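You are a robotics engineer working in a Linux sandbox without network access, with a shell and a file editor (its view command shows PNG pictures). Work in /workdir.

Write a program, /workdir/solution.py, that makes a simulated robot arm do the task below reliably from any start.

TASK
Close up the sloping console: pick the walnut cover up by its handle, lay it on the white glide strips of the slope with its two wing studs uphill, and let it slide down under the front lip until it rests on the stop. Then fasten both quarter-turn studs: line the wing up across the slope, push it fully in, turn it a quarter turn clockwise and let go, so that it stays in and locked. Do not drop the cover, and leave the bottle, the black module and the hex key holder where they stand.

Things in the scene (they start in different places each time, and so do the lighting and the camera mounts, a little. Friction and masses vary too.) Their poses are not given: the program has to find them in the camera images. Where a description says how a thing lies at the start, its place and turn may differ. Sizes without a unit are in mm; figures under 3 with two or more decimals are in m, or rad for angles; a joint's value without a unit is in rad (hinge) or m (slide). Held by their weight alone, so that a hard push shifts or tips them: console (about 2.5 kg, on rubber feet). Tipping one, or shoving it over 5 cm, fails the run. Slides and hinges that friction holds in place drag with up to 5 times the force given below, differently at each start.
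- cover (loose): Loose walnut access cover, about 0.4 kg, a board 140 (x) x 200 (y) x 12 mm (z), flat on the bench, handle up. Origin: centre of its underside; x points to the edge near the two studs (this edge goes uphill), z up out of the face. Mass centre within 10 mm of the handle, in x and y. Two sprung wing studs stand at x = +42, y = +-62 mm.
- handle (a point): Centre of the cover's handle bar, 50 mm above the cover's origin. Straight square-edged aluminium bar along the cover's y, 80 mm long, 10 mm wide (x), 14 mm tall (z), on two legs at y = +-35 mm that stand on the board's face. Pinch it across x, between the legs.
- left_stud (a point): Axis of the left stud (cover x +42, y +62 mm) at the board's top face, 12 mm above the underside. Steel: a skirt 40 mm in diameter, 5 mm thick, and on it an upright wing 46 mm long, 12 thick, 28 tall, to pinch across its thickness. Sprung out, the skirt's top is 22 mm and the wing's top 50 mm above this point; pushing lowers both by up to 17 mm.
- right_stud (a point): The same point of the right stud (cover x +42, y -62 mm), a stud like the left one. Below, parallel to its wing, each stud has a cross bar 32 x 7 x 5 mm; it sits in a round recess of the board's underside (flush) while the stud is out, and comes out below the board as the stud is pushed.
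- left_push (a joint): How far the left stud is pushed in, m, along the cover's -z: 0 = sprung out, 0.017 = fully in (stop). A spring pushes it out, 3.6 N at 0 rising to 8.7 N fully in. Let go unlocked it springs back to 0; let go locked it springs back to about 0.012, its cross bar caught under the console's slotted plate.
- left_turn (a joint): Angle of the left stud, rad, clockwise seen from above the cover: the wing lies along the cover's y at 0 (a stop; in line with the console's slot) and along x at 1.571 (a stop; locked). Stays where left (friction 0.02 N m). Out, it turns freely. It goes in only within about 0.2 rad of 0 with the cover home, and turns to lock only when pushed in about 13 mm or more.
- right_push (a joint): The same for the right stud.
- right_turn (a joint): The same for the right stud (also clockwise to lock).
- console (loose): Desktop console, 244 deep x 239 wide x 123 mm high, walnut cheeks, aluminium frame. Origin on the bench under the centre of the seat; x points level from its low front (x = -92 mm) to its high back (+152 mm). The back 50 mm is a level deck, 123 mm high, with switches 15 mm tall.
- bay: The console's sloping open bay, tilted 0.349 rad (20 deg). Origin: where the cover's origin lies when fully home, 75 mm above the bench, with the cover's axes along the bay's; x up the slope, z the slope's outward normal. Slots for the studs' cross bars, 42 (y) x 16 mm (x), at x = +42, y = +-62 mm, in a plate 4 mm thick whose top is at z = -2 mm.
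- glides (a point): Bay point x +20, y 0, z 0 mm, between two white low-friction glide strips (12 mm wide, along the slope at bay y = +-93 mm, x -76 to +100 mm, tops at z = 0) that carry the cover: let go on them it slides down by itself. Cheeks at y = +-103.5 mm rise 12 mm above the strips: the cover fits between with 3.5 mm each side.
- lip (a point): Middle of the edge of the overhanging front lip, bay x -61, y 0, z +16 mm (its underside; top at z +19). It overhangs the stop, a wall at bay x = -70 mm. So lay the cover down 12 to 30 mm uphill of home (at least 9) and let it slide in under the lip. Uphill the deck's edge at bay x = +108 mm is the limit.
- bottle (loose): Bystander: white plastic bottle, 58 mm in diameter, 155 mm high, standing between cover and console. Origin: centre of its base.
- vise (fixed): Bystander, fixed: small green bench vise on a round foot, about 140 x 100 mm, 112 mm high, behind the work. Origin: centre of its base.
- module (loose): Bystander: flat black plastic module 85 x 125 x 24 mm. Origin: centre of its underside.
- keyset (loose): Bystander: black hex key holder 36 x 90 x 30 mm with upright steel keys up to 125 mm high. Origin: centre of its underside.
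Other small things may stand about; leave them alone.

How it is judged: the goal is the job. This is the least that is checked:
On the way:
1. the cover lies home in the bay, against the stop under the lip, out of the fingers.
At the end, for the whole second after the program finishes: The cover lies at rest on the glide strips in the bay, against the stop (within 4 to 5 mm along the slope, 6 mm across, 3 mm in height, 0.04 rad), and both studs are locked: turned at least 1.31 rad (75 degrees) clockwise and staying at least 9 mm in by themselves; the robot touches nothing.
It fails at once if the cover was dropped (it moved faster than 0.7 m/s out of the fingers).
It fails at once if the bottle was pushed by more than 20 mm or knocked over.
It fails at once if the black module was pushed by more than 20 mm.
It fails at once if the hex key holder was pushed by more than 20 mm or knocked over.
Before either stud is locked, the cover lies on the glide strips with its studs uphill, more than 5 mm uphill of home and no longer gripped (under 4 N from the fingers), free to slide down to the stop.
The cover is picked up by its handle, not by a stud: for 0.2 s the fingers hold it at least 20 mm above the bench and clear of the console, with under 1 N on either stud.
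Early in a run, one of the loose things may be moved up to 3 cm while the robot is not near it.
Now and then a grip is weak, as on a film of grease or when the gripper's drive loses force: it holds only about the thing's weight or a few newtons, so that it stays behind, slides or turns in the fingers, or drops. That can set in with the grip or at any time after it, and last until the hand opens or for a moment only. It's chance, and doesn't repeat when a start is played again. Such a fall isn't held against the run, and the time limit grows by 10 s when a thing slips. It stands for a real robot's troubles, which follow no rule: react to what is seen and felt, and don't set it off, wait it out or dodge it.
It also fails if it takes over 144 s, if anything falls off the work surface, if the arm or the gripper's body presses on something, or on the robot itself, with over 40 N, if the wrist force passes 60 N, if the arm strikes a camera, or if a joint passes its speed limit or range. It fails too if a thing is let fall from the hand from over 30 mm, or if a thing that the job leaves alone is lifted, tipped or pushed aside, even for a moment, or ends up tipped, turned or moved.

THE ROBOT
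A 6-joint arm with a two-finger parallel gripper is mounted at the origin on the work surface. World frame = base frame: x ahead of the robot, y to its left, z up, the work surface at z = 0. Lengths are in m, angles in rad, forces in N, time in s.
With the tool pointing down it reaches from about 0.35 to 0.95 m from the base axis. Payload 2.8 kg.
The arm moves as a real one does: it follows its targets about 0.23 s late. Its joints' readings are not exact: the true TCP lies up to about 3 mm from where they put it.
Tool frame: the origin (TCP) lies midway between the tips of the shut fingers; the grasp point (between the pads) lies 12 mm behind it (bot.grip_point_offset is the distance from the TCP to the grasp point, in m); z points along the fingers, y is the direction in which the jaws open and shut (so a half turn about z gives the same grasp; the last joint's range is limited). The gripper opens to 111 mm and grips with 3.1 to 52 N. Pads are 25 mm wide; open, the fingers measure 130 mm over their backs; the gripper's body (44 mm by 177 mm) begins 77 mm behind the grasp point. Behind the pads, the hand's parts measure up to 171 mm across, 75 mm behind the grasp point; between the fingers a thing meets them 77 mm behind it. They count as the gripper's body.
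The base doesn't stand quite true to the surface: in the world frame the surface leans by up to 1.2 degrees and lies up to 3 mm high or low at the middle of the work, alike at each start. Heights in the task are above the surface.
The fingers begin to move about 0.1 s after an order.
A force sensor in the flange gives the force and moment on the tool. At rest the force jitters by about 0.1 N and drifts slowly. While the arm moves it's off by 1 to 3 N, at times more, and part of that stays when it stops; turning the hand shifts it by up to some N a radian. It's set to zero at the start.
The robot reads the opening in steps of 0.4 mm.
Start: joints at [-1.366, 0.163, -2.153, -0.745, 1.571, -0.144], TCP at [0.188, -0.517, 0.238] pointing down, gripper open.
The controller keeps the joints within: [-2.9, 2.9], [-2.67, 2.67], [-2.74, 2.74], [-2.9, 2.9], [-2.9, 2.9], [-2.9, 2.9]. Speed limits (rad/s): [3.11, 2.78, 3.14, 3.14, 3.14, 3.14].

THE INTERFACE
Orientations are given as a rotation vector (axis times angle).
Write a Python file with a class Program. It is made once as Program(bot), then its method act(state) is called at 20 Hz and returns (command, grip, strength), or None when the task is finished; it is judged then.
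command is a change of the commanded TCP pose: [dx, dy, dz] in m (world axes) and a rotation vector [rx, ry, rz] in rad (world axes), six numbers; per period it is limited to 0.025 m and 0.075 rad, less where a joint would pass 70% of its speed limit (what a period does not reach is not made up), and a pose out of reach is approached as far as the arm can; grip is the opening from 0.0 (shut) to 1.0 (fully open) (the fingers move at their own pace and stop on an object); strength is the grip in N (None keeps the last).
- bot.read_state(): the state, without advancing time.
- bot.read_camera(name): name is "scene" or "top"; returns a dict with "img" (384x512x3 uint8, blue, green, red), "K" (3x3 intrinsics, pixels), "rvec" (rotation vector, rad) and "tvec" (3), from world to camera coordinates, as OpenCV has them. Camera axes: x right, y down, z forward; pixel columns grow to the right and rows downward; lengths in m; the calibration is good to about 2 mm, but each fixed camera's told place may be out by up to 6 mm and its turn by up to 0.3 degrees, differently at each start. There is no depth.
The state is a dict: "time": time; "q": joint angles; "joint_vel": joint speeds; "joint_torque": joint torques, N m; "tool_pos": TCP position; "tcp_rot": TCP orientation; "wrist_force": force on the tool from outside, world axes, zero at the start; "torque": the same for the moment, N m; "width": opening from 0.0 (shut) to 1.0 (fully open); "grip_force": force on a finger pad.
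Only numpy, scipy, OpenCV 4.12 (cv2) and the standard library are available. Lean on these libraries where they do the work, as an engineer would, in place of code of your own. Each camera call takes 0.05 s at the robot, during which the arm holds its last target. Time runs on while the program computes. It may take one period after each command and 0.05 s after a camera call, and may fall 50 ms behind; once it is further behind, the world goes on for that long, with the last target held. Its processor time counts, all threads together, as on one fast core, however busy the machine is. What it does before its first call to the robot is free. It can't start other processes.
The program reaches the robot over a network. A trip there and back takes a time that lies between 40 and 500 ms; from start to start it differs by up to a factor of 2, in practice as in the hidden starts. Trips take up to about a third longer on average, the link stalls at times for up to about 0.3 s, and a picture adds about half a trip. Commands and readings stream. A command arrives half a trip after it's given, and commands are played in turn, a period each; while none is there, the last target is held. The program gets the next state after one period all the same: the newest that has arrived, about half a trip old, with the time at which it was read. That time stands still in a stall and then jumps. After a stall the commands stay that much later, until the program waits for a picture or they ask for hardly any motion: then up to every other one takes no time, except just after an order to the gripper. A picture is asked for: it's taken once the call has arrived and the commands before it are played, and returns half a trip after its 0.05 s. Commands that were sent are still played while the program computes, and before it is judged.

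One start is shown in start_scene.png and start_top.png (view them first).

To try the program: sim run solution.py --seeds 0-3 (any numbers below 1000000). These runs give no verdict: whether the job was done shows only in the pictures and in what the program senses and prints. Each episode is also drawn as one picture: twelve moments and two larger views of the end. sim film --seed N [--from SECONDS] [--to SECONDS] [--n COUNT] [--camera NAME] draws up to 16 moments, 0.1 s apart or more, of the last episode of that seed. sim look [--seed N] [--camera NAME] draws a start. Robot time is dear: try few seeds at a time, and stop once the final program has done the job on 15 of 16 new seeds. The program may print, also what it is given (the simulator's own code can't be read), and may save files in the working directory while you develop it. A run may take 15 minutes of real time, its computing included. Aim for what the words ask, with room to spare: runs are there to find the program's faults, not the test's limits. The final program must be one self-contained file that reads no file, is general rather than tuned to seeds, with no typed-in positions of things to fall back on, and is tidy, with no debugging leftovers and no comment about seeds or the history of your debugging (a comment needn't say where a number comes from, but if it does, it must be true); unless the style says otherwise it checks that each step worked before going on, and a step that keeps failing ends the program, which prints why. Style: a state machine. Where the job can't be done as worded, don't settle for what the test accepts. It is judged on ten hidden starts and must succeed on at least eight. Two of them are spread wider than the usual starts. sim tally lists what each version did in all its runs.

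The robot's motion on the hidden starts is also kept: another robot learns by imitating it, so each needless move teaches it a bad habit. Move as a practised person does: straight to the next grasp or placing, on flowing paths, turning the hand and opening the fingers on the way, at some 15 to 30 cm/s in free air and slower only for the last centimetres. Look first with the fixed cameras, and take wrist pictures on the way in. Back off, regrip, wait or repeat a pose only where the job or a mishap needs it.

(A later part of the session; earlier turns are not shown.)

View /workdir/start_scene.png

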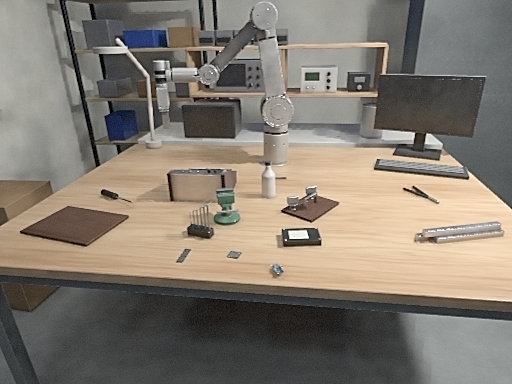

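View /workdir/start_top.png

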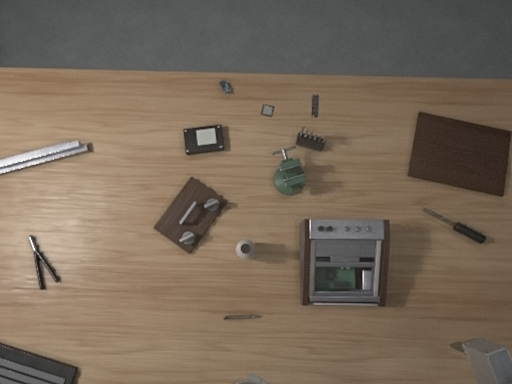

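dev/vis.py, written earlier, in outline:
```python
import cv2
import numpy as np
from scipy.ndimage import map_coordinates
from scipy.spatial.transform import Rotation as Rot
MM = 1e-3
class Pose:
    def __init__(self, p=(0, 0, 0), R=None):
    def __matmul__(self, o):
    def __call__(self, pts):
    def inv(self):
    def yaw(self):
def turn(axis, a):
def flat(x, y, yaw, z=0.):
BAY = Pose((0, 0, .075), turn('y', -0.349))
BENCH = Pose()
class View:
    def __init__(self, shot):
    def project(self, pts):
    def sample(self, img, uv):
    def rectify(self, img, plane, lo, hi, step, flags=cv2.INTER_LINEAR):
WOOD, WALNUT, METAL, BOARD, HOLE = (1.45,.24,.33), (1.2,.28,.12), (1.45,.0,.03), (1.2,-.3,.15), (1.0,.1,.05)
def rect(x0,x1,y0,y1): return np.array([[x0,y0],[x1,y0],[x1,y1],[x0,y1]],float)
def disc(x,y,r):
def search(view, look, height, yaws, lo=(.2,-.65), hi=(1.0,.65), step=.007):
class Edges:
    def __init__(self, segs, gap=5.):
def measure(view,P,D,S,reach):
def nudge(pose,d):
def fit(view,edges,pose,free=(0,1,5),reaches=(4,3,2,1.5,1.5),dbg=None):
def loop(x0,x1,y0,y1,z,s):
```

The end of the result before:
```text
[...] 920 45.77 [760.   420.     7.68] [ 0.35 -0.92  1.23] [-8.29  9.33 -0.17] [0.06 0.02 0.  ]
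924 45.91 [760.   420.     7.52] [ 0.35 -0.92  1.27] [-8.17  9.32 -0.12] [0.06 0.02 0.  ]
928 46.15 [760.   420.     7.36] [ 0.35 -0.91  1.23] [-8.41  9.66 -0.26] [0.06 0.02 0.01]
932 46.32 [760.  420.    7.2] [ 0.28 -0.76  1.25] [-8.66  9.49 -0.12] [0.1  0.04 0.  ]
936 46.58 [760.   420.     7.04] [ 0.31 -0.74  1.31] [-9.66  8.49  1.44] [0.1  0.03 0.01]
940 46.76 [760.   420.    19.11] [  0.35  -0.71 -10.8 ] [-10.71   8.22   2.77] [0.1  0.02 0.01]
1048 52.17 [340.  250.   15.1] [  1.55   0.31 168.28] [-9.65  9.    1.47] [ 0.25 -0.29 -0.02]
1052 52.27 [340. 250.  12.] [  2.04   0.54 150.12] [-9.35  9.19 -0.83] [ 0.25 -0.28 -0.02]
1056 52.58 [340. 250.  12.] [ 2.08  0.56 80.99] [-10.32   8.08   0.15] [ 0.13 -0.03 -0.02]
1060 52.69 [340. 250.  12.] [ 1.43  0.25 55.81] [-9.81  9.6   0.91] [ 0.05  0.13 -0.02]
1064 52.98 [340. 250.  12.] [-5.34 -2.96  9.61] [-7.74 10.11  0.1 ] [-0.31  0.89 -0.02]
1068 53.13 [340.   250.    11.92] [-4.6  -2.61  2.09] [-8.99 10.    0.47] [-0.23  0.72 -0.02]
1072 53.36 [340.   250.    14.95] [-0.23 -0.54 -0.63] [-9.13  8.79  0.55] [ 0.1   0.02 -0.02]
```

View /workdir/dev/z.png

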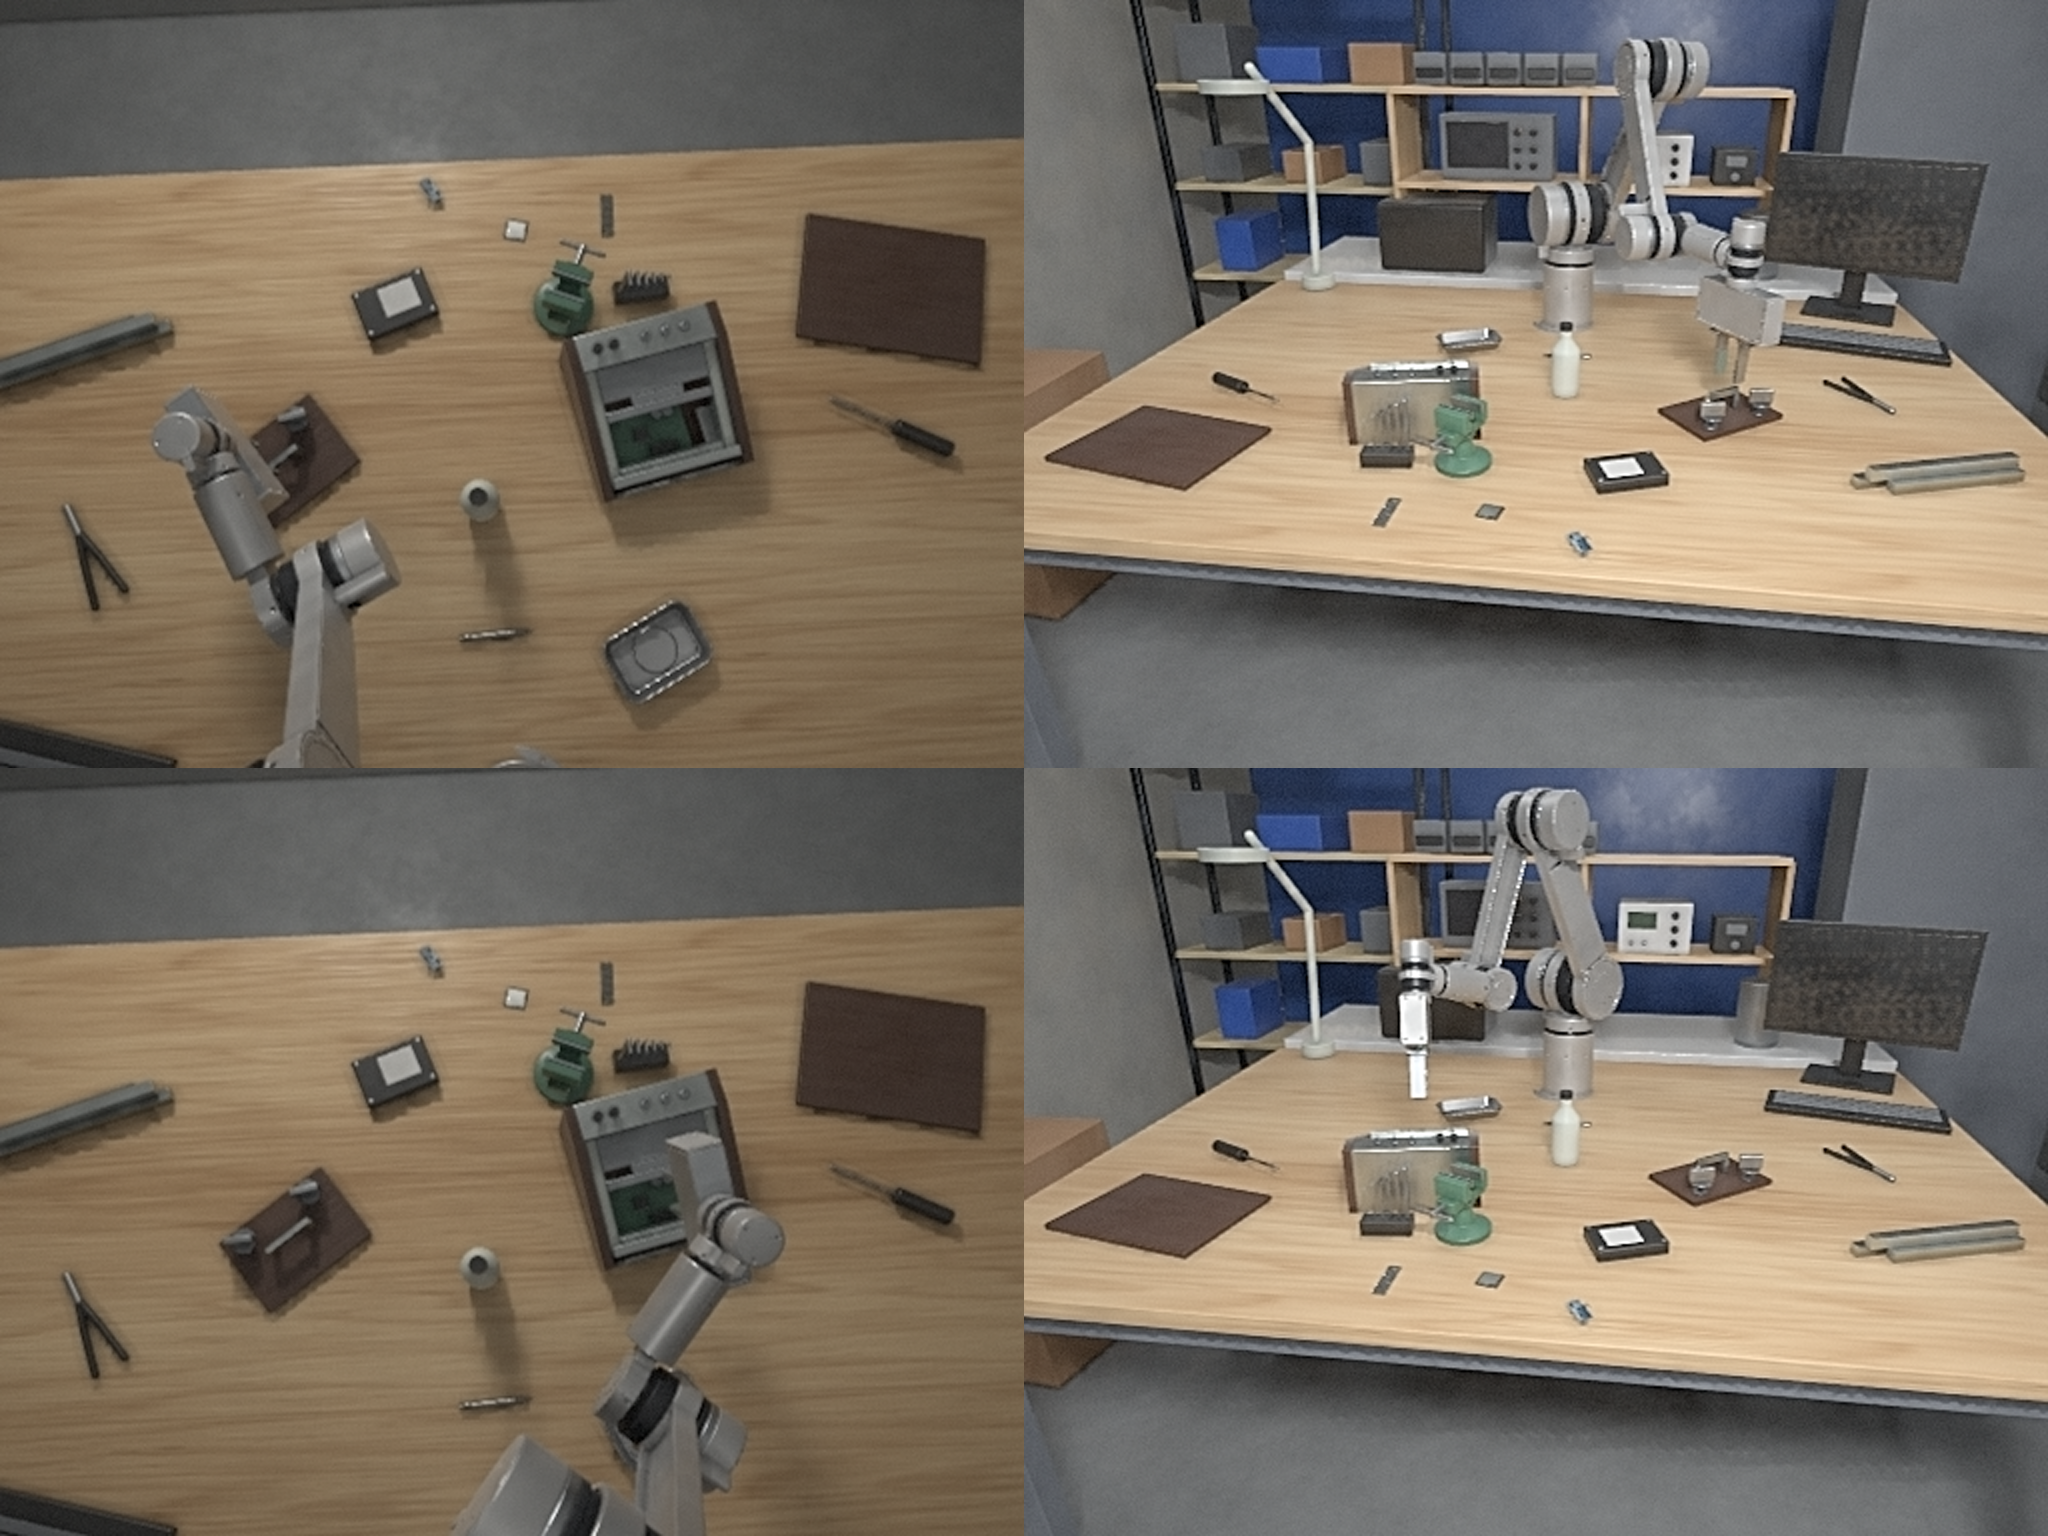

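```bash
cd /workdir; cat > dev/t3.py <<'E'
import pickle,numpy as np,cv2
from vis import *
np.set_printoptions(suppress=True,linewidth=200,precision=4)
log,pics=pickle.load(open('data/probe.pkl','rb'))
A=[];b=[]
for st,p,r in log[::5]:
    q=st['q'];R=turn('z',q[0]);a=np.cumsum([q[1],-q[2],q[3]]);Rt=Rot.from_rotvec(st['tcp_rot']).as_matrix()
    A.append(np.array([R[:,1],R[:,2]]+[R@[np.sin(t),0,np.cos(t)] for t in a]+[Rt[:,2]]).T);b.append(st['tool_pos'])
A=np.vstack(A);b=np.hstack(b);x=np.linalg.lstsq(A,b,rcond=None)[0];print(x,abs(A@x-b).max())
for i in range(0,len(log),25):
    st=log[i][0];print(i,st['q'].round(2),st['wrist_force'].round(1),st['torque'].round(2),(Rot.from_rotvec(st['tcp_rot']).inv().apply(st['wrist_force'])).round(1),round(st['width'],3))
o=[]
for p in pics:
    v=View(p['top']);T=Pose(p['st']['tool_pos'],Rot.from_rotvec(p['st']['tcp_rot']).as_matrix())
    c=v.project(T([0,0,-.13])).astype(int)-60
    for k in range(2):
      im=cv2.resize(v.img[c[1]:c[1]+120,c[0]:c[0]+120],None,fx=7,fy=7,interpolation=cv2.INTER_CUBIC)
      if k:
        for z in(-.0885,-.165):
            cv2.polylines(im,[((v.project(T(np.c_[rect(-.022,.022,-.0885,.0885),[z]*4]))-c+.5)*7).astype(np.int32)],True,(0,255,0))
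      o.append(im)
cv2.imwrite('dev/z.png',np.vstack([np.hstack(o[:2]),np.hstack(o[2:])]))
E
python3 dev/t3.py
```

View /workdir/dev/z.png

```text
[0.0791 0.2974 0.4162 0.3506 0.2192 0.2319] 6.661338147750939e-16
0 [-1.37  0.16 -2.15 -0.74  1.57 -0.14] [0. 0. 0.] [0.01 0.01 0.  ] [0. 0. 0.] 1.0
25 [-1.36  0.16 -2.15 -0.74  1.57 -0.2 ] [0.4 0.6 0.3] [-0.01 -0.    0.01] [-0.3 -0.6 -0.3] 0.345
50 [-1.24  0.18 -2.12 -0.73  1.57 -0.68] [ 0.5  5.4 -0.4] [ 0.02 -0.    0.07] [-2.5 -4.8  0.4] 0.004
75 [-1.07  0.24 -2.03 -0.71  1.57 -1.48] [ 1.9  9.9 -0.7] [0.06 0.   0.16] [ 5.6 -8.4  0.7] 0.004
100 [-1.02  0.37 -2.05 -0.85  1.57 -1.7 ] [ 0.4 10.3  1.1] [ 0.06 -0.02  0.16] [ 6.8 -7.7 -1.1] 0.004
125 [-1.02  0.81 -2.1  -1.35  1.57 -1.7 ] [-0.9 11.6 -0.3] [ 0.06 -0.    0.19] [ 6.5 -9.6  0.3] 0.004
150 [-1.02  0.82 -2.1  -1.35  1.57 -1.7 ] [-0.4 10.8  0.1] [ 0.05 -0.    0.18] [ 6.5 -8.6 -0.1] 0.004
175 [-1.02  0.82 -2.1  -1.35  1.57 -1.7 ] [-0.6 10.7  1. ] [ 0.07 -0.02  0.17] [ 6.3 -8.7 -1. ] 0.004
200 [-1.02  0.83 -2.1  -1.36  1.57 -1.7 ] [-0.3 10.9  1. ] [ 0.06 -0.01  0.17] [ 6.6 -8.7 -1. ] 0.004
225 [-1.02  0.83 -2.1  -1.36  1.57 -1.7 ] [ 0.1 10.6  0.7] [ 0.06 -0.02  0.17] [ 6.8 -8.2 -0.7] 0.004
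250 [-1.02  0.83 -2.1  -1.36  1.57 -1.7 ] [ 0.4 10.3 -0. ] [ 0.05 -0.01  0.16] [ 6.8 -7.8  0. ] 0.004
275 [-1.02  0.83 -2.1  -1.36  1.57 -1.7 ] [ 0.1 10.6  0.9] [ 0.06 -0.02  0.15] [ 6.7 -8.2 -0.9] 0.004
300 [-1.02  0.84 -2.1  -1.37  1.57 -1.7 ] [-6.5 20.8 14.3] [2.08 1.42 0.16] [  8.  -20.3 -14.4] 0.004
325 [-1.02  0.4  -2.07 -0.9   1.57 -1.7 ] [ 1.7  9.6 -0.1] [0.06 0.01 0.15] [ 7.4 -6.4  0.1] 0.004
350 [-0.89  0.42 -1.77 -0.62  1.57 -1.67] [-1.   9.9 -1.6] [0.05 0.01 0.17] [ 6.3 -7.6  1.6] 0.004
375 [-0.75  0.7  -1.48 -0.62  1.57 -1.67] [-2.5 11.7  2. ] [0.07 0.   0.17] [ 7.8 -9.  -2. ] 0.004
400 [-0.75  0.99 -1.52 -0.94  1.57 -1.67] [-1.6 10.6 -0.3] [0.05 0.   0.17] [ 7.4 -7.7  0.4] 0.004
425 [-0.75  1.   -1.52 -0.94  1.57 -1.67] [-1.7 10.5 -0.2] [ 0.06 -0.    0.17] [ 7.4 -7.7  0.2] 0.004
450 [-0.75  1.   -1.52 -0.95  1.57 -1.67] [-1.2 10.6  0.4] [0.06 0.01 0.16] [ 7.7 -7.3 -0.4] 0.004
475 [-0.75  1.   -1.52 -0.95  1.57 -1.67] [-1.2 11.7  0.6] [0.06 0.   0.16] [ 8.6 -8.  -0.6] 0.004
500 [-0.75  1.   -1.52 -0.95  1.57 -1.67] [-1.1 11.8  0.3] [0.06 0.   0.17] [ 8.7 -8.  -0.3] 0.004
525 [-0.75  1.01 -1.52 -0.95  1.57 -1.67] [-1.1 11.8  0.5] [ 0.07 -0.01  0.17] [ 8.7 -8.1 -0.5] 0.004
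550 [-0.75  1.01 -1.52 -0.95  1.57 -1.67] [-0.9 11.4 -0.2] [0.06 0.01 0.16] [ 8.5 -7.6  0.2] 0.004
575 [-0.75  1.01 -1.52 -0.95  1.57 -1.67] [-0.7 10.8 -0.3] [ 0.06 -0.01  0.16] [ 8.2 -7.1  0.3] 0.004
600 [-0.75  1.01 -1.51 -0.96  1.57 -1.67] [-1.4 11.5 -0.2] [0.06 0.01 0.16] [ 8.4 -8.1  0.2] 0.004
625 [-0.75  1.01 -1.51 -0.96  1.57 -1.67] [-1.2 12.4  0.5] [0.15 0.1  0.16] [ 9.2 -8.4 -0.5] 0.004
650 [-0.75  0.97 -1.52 -0.92  1.57 -1.67] [-3.5 11.  -0.2] [0.05 0.01 0.17] [ 6.7 -9.4  0.2] 0.004
675 [-0.75  0.63 -1.43 -0.49  1.57 -1.67] [-2.3 11.9 -0.1] [0.06 0.01 0.18] [ 8.1 -9.   0.1] 0.004
700 [-0.62  0.53 -1.6  -0.55  1.57 -1.69] [-2.8  9.5 -0.9] [0.05 0.02 0.15] [ 7.  -7.   0.9] 0.004
725 [-0.26  0.44 -1.75 -0.61  1.57 -1.67] [-4.3 11.7  1.3] [0.06 0.01 0.15] [10.8 -6.2 -1.3] 0.004
750 [ 0.16  0.57 -1.53 -0.53  1.57 -1.63] [-6.7  9.7  0. ] [0.06 0.03 0.12] [11.  -4.4 -0. ] 0.004
775 [ 0.39  0.81 -1.09 -0.33  1.57 -1.66] [-7.6 10.1  0.5] [0.06 0.04 0.1 ] [12.5 -2.1 -0.5] 0.004
800 [ 0.41  0.96 -1.13 -0.52  1.57 -1.66] [-8.6 11.1  2.6] [0.08 0.04 0.11] [13.9 -2.2 -2.6] 0.004
825 [ 0.41  1.14 -1.14 -0.7   1.57 -1.66] [-7.7  9.8  0.4] [0.05 0.04 0.09] [12.3 -2.  -0.4] 0.004
850 [ 0.41  1.14 -1.13 -0.71  1.57 -1.66] [-8.5 10.   0.6] [0.06 0.04 0.1 ] [12.8 -2.6 -0.6] 0.004
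875 [ 0.41  1.14 -1.13 -0.71  1.57 -1.66] [-8.3 10.  -0.1] [0.06 0.04 0.11] [12.7 -2.4  0.1] 0.004
900 [ 0.41  1.14 -1.13 -0.71  1.57 -1.66] [-8.1  9.5 -0.8] [0.04 0.03 0.1 ] [12.2 -2.5  0.8] 0.004
925 [ 0.41  1.15 -1.13 -0.71  1.57 -1.66] [-8.3  9.4  0. ] [0.06 0.04 0.1 ] [12.2 -2.7 -0. ] 0.004
950 [ 0.41  1.15 -1.13 -0.71  1.57 -1.66] [-12.9   7.1   6. ] [-0.33  0.99  0.14] [12.5 -7.9 -6. ] 0.004
975 [ 0.41  0.87 -1.08 -0.38  1.57 -1.66] [-8.   9.9  0.7] [0.05 0.03 0.1 ] [12.5 -2.2 -0.7] 0.004
1000 [ 0.41  0.59 -1.49 -0.5   1.57 -1.69] [-8.3  8.3  0.4] [0.07 0.03 0.08] [11.4 -2.9 -0.4] 0.004
1025 [ 0.43  0.05 -2.27 -0.75  1.57 -1.75] [-6.7  9.5  1.5] [0.05 0.04 0.09] [11.6 -0.2 -1.5] 0.004
1050 [ 0.44  0.12 -2.59 -1.14  1.57 -1.76] [-9.3  9.2 -0.8] [0.05 0.05 0.08] [12.9 -2.1  0.8] 0.004
1075 [ 0.44  0.83 -2.64 -1.9   1.57 -1.76] [-9.1  9.5  0.4] [0.05 0.04 0.09] [13.  -1.7 -0.4] 0.004
1100 [ 0.44  0.39 -2.64 -1.46  1.57 -1.76] [-8.   8.9 -0.5] [0.04 0.06 0.08] [12.  -1.2  0.6] 0.399
1125 [ 0.46  0.02 -2.34 -0.79  1.57 -1.75] [-10.4   9.4   1.4] [0.05 0.05 0.09] [13.8 -2.8 -1.3] 0.399
1150 [ 0.47  0.5  -1.99 -0.93  1.57 -1.73] [-9.9 11.5 -1.9] [0.05 0.04 0.09] [15.1 -1.3  1.9] 0.399
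1175 [ 0.47  0.56 -2.02 -1.    1.57 -1.73] [-8.9  9.3  1.2] [0.05 0.04 0.08] [12.7 -1.8 -1.1] 0.399
1200 [ 0.43  0.28 -1.97 -0.69  1.57 -1.75] [-8.8  8.3 -0.3] [0.06 0.06 0.1 ] [11.8 -2.5  0.2] 0.399
1225 [-0.01  0.11 -2.3  -0.99  1.63 -2.03] [-9.8  9.9 -2.2] [0.01 0.14 0.14] [13.3 -4.7  1.3] 0.399
1250 [-0.55  0.18 -2.32 -1.15  1.79 -2.37] [-8.5 11.5 -1.5] [-0.04  0.26  0.16] [13.4 -5.3 -0.2] 0.399
```

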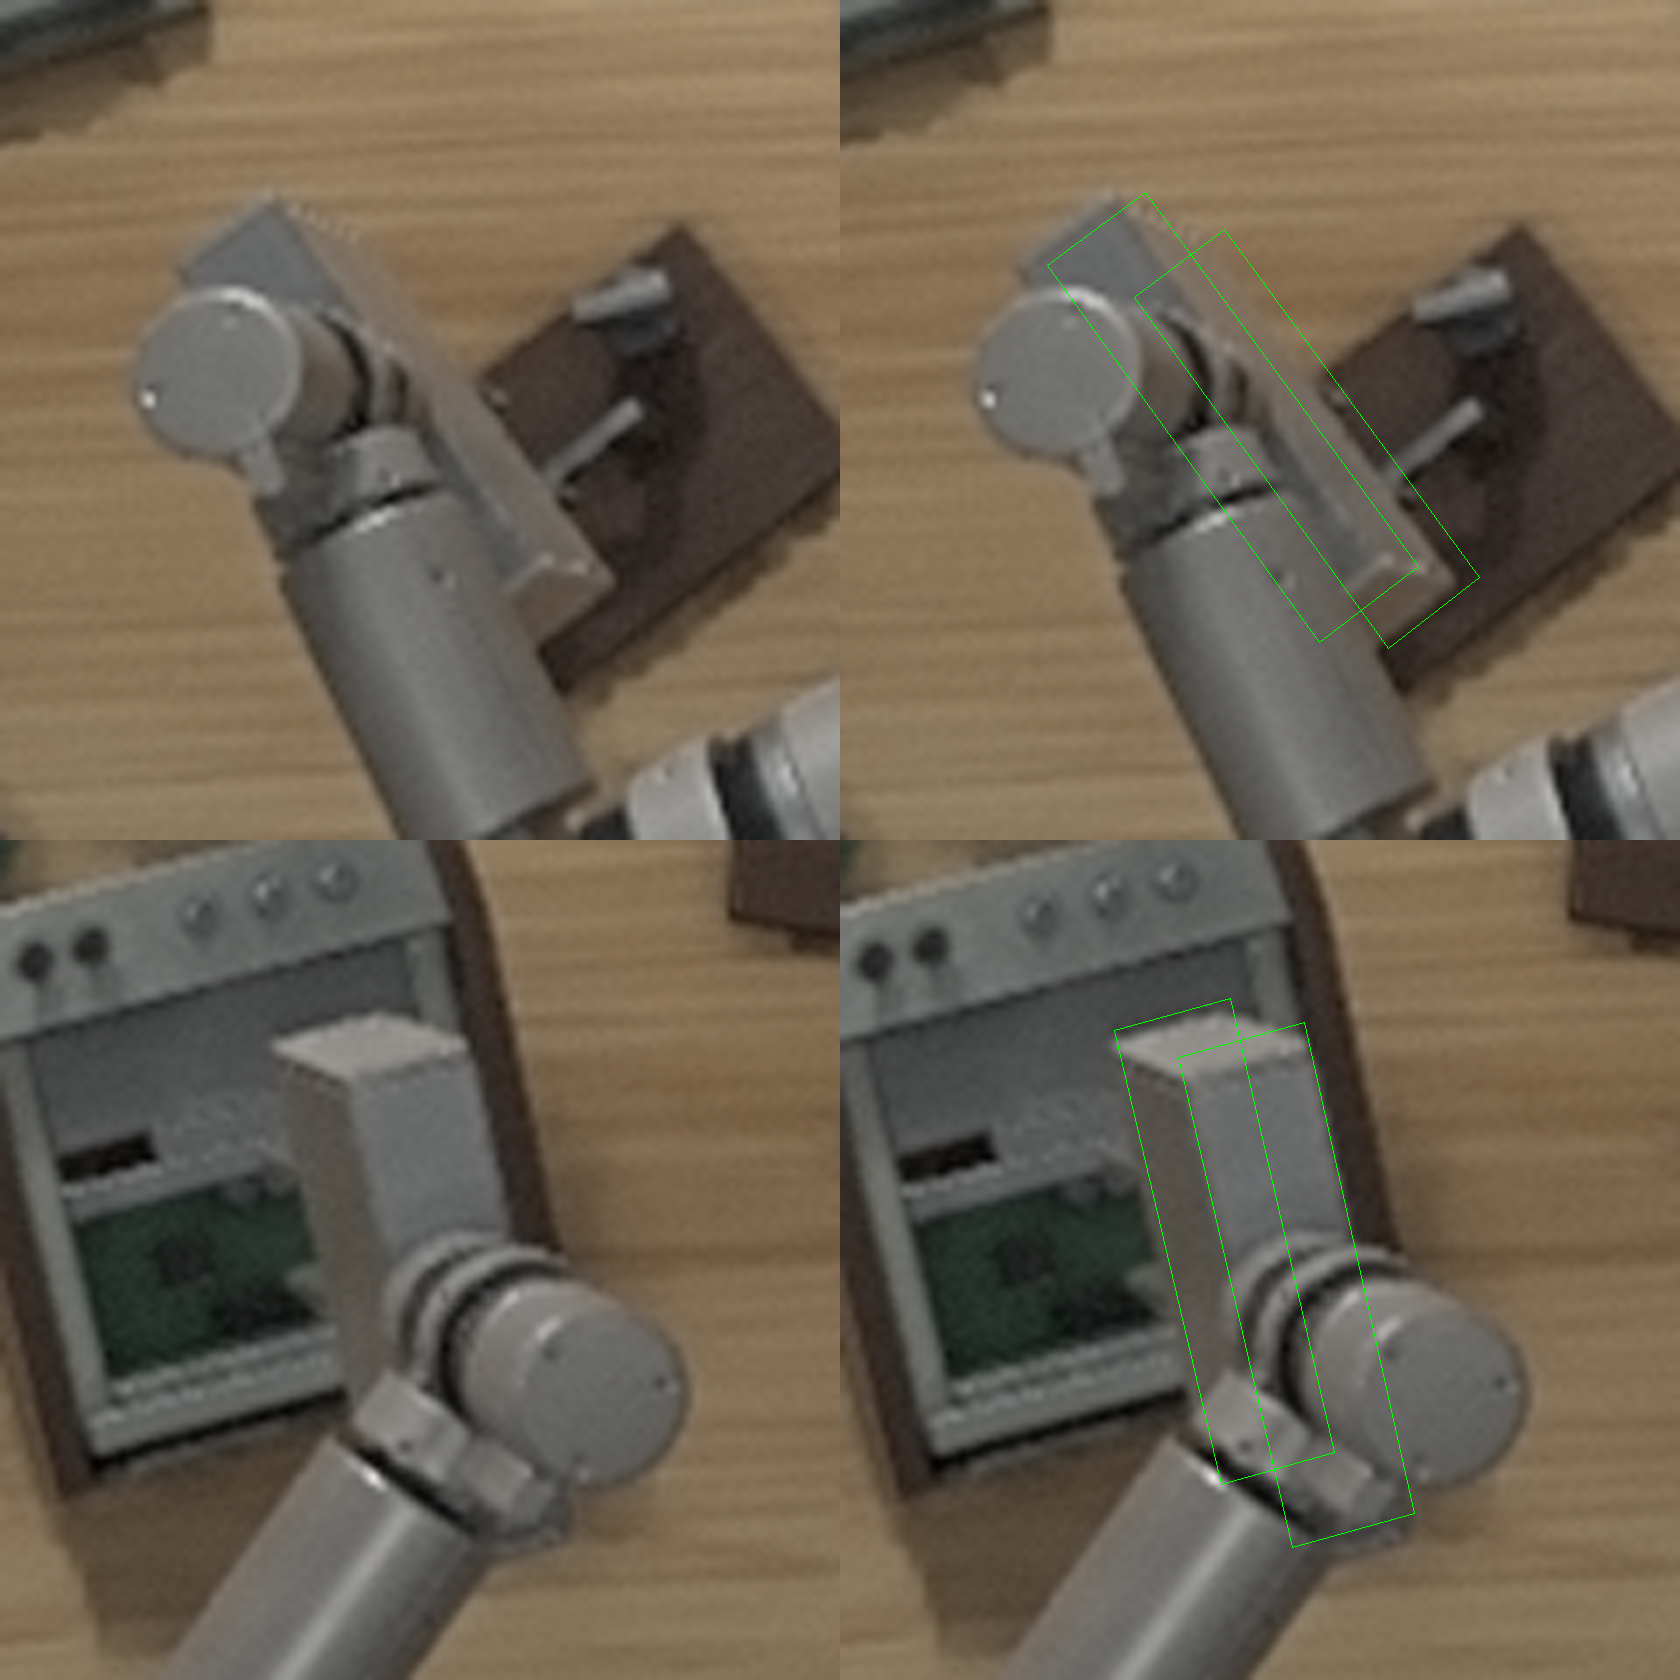

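```bash
cd /workdir; cat > dev/collect.py <<'E'
import sys; sys.path.insert(0,'/workdir/dev')
from vis import *
import vis, pickle, time
from collections import deque
BENCH=Pose((.55,0,.003),Rot.from_rotvec([.0122,.0104,0]).as_matrix())@Pose((-.55,0,0)); vis.BENCH=BENCH
DOWN=turn('z',np.pi/2)@turn('x',np.pi)
def wrap(a): return (a+np.pi)%(2*np.pi)-np.pi
def vec(F,near=0):
    ax=np.cross([0,0,1],F.R[:,2]); lean=ax/np.sinc(np.arccos(min(1,F.R[2,2]))/np.pi)
    yaw=Pose(R=Rot.from_rotvec(-lean).as_matrix()@F.R).yaw
    return np.r_[F.p,lean[:2],near+wrap(yaw-near)]
def rot(x): return Rot.from_rotvec([x[3],x[4],0])*Rot.from_euler('z',x[5])
def q1(x):
    w=x[:3]+.232*rot(x).as_matrix()[:,2]; return np.arctan2(w[1],w[0])-np.arcsin(.079/np.hypot(*w[:2]))
W=np.hanning(13)[1:-1]; W/=W.sum()
class Program:
    def __init__(s,bot): s.bot=bot; s.g=None; s.grip=1.; s.log=[]; s.pics={}
    def go(s,x,v=.28,arc=False):
        a=s.goal.copy(); n=int(max(np.linalg.norm(x[:3]-a[:3])/v,np.linalg.norm(x[3:]-a[3:])/1.2)*20)+1
        for u in np.arange(1,n+1)/n:
            s.goal=a+(x-a)*u
            if arc: s.goal[:2]*=(np.hypot(*a[:2])*(1-u)+np.hypot(*x[:2])*u)/np.hypot(*s.goal[:2])
            yield
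    def wait(s,n):
        for i in range(n): yield
    def pic(s,k):
        s.pics[k]=dict(top=s.bot.read_camera('top'),st=s.bot.read_state(),scene=s.bot.read_camera('scene'),st2=s.bot.read_state(),cmd=s.cmd.copy()); return View(s.pics[k]['top'])
    def run(s):
        v=s.pic('start')
        c=fit(v,COVER_EDGES,search(v,COVER_LOOK,.02,np.radians(np.arange(0,360,10)))[1])[0]
        k=fit(v,CONSOLE_EDGES,search(v,CONSOLE_LOOK,.09,np.radians(np.arange(-60,61,6)))[1])[0]
        opts=[]
        for flip in(0,np.pi):
            G=Pose((0,0,.035),turn('z',flip)); a,b=vec(c@G),vec(k@BAY@G)
            for x in(a,b): x[5]=q1(x)-np.pi/2-wrap(q1(x)-np.pi/2-x[5])
            if max(abs(q1(x)-np.pi/2-x[5]) for x in(a,b))<2.8: opts.append((abs(a[5]-s.goal[5])+2*abs(a[5]-b[5])+flip,flip,a[5],b[5]))
        _,flip,ya,yb=min(opts); at=lambda F,x,z,y:vec(F@Pose((x,0,z),turn('z',flip)),y)
        s.pics['plan']=dict(flip=flip,c=(c.p,c.R),k=(k.p,k.R))
        s.grip=.45
        yield from s.go(at(c,0,.2,ya),arc=True); yield from s.go(at(c,0,.09,ya),.2); yield from s.wait(17); s.pic('pre')
        yield from s.go(at(c,0,.035,ya),.1); yield from s.wait(11); s.grip=0; yield from s.wait(25); s.pic('grip')
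        yield from s.go(at(c,0,.235,ya)); h=at(k@BAY,.019,.07,yb); t=h.copy(); t[2]=.24
        yield from s.go(t,arc=True); yield from s.go(h,.2); yield from s.wait(17); s.pic('hover')
        pickle.dump((s.log,s.pics),open('/workdir/data/c%d.pkl'%time.time_ns(),'wb'))
    def act(s,st):
        s.st=st
        if s.g is None:
            s.cmd=vec(Pose(st['tool_pos'],Rot.from_rotvec(st['tcp_rot']).as_matrix()@DOWN.T),st['q'][0]-st['q'][5]-np.pi/2); s.goal=s.cmd.copy(); s.buf=deque([s.cmd]*len(W),len(W)); s.g=s.run()
        if next(s.g,1): return None
        s.buf.append(s.goal.copy()); x=W@np.array(s.buf); c=np.r_[x[:3]-s.cmd[:3],(rot(x)*rot(s.cmd).inv()).as_rotvec()]; s.cmd=x
        s.log.append((st,x,s.grip)); return c,s.grip,30
E
time sim run dev/collect.py --seeds 0-7
```

```text
seed 0: ran (16.97 s, 0.2 s of it while the program computed)
  peaks (forces smoothed over 0.04 s; joint_speed as a share of its limit): {'wrist_N': 7.1, 'joint_speed': 0.23}
seed 1: ran (19.19 s, 0.19 s of it while the program computed)
  peaks (forces smoothed over 0.04 s; joint_speed as a share of its limit): {'wrist_N': 6.4, 'joint_speed': 0.25}
seed 2: ran (16.38 s, 0.19 s of it while the program computed)
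  peaks (forces smoothed over 0.04 s; joint_speed as a share of its limit): {'wrist_N': 6.36, 'joint_speed': 0.31}
seed 3: ran (17.87 s, 0.2 s of it while the program computed)
  peaks (forces smoothed over 0.04 s; joint_speed as a share of its limit): {'wrist_N': 6.97, 'joint_speed': 0.24}
seed 4: ran (17.02 s, 0.19 s of it while the program computed)
  peaks (forces smoothed over 0.04 s; joint_speed as a share of its limit): {'wrist_N': 7.48, 'joint_speed': 0.47}
seed 5: ran (17.22 s, 0.18 s of it while the program computed)
  peaks (forces smoothed over 0.04 s; joint_speed as a share of its limit): {'wrist_N': 6.83, 'joint_speed': 0.54}
seed 6: ran (16.85 s, 0.17 s of it while the program computed)
  peaks (forces smoothed over 0.04 s; joint_speed as a share of its limit): {'wrist_N': 6.66, 'joint_speed': 0.29}
seed 7: ran (17.32 s, 0.18 s of it while the program computed)
  peaks (forces smoothed over 0.04 s; joint_speed as a share of its limit): {'wrist_N': 12.19, 'joint_speed': 0.25}
seed 0 drawn, picture: /workdir/pics/film_46_0.png
seed 1 drawn, picture: /workdir/pics/film_46_1.png
seed 2 drawn, picture: /workdir/pics/film_46_2.png
seed 3 drawn, picture: /workdir/pics/film_46_3.png
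seed 4 drawn, picture: /workdir/pics/film_46_4.png
seed 5 drawn, picture: /workdir/pics/film_46_5.png
seed 6 drawn, picture: /workdir/pics/film_46_6.png
seed 7 drawn, picture: /workdir/pics/film_46_7.png
8 run

real	0m36.882s
user	0m0.031s
sys	0m0.007s
```

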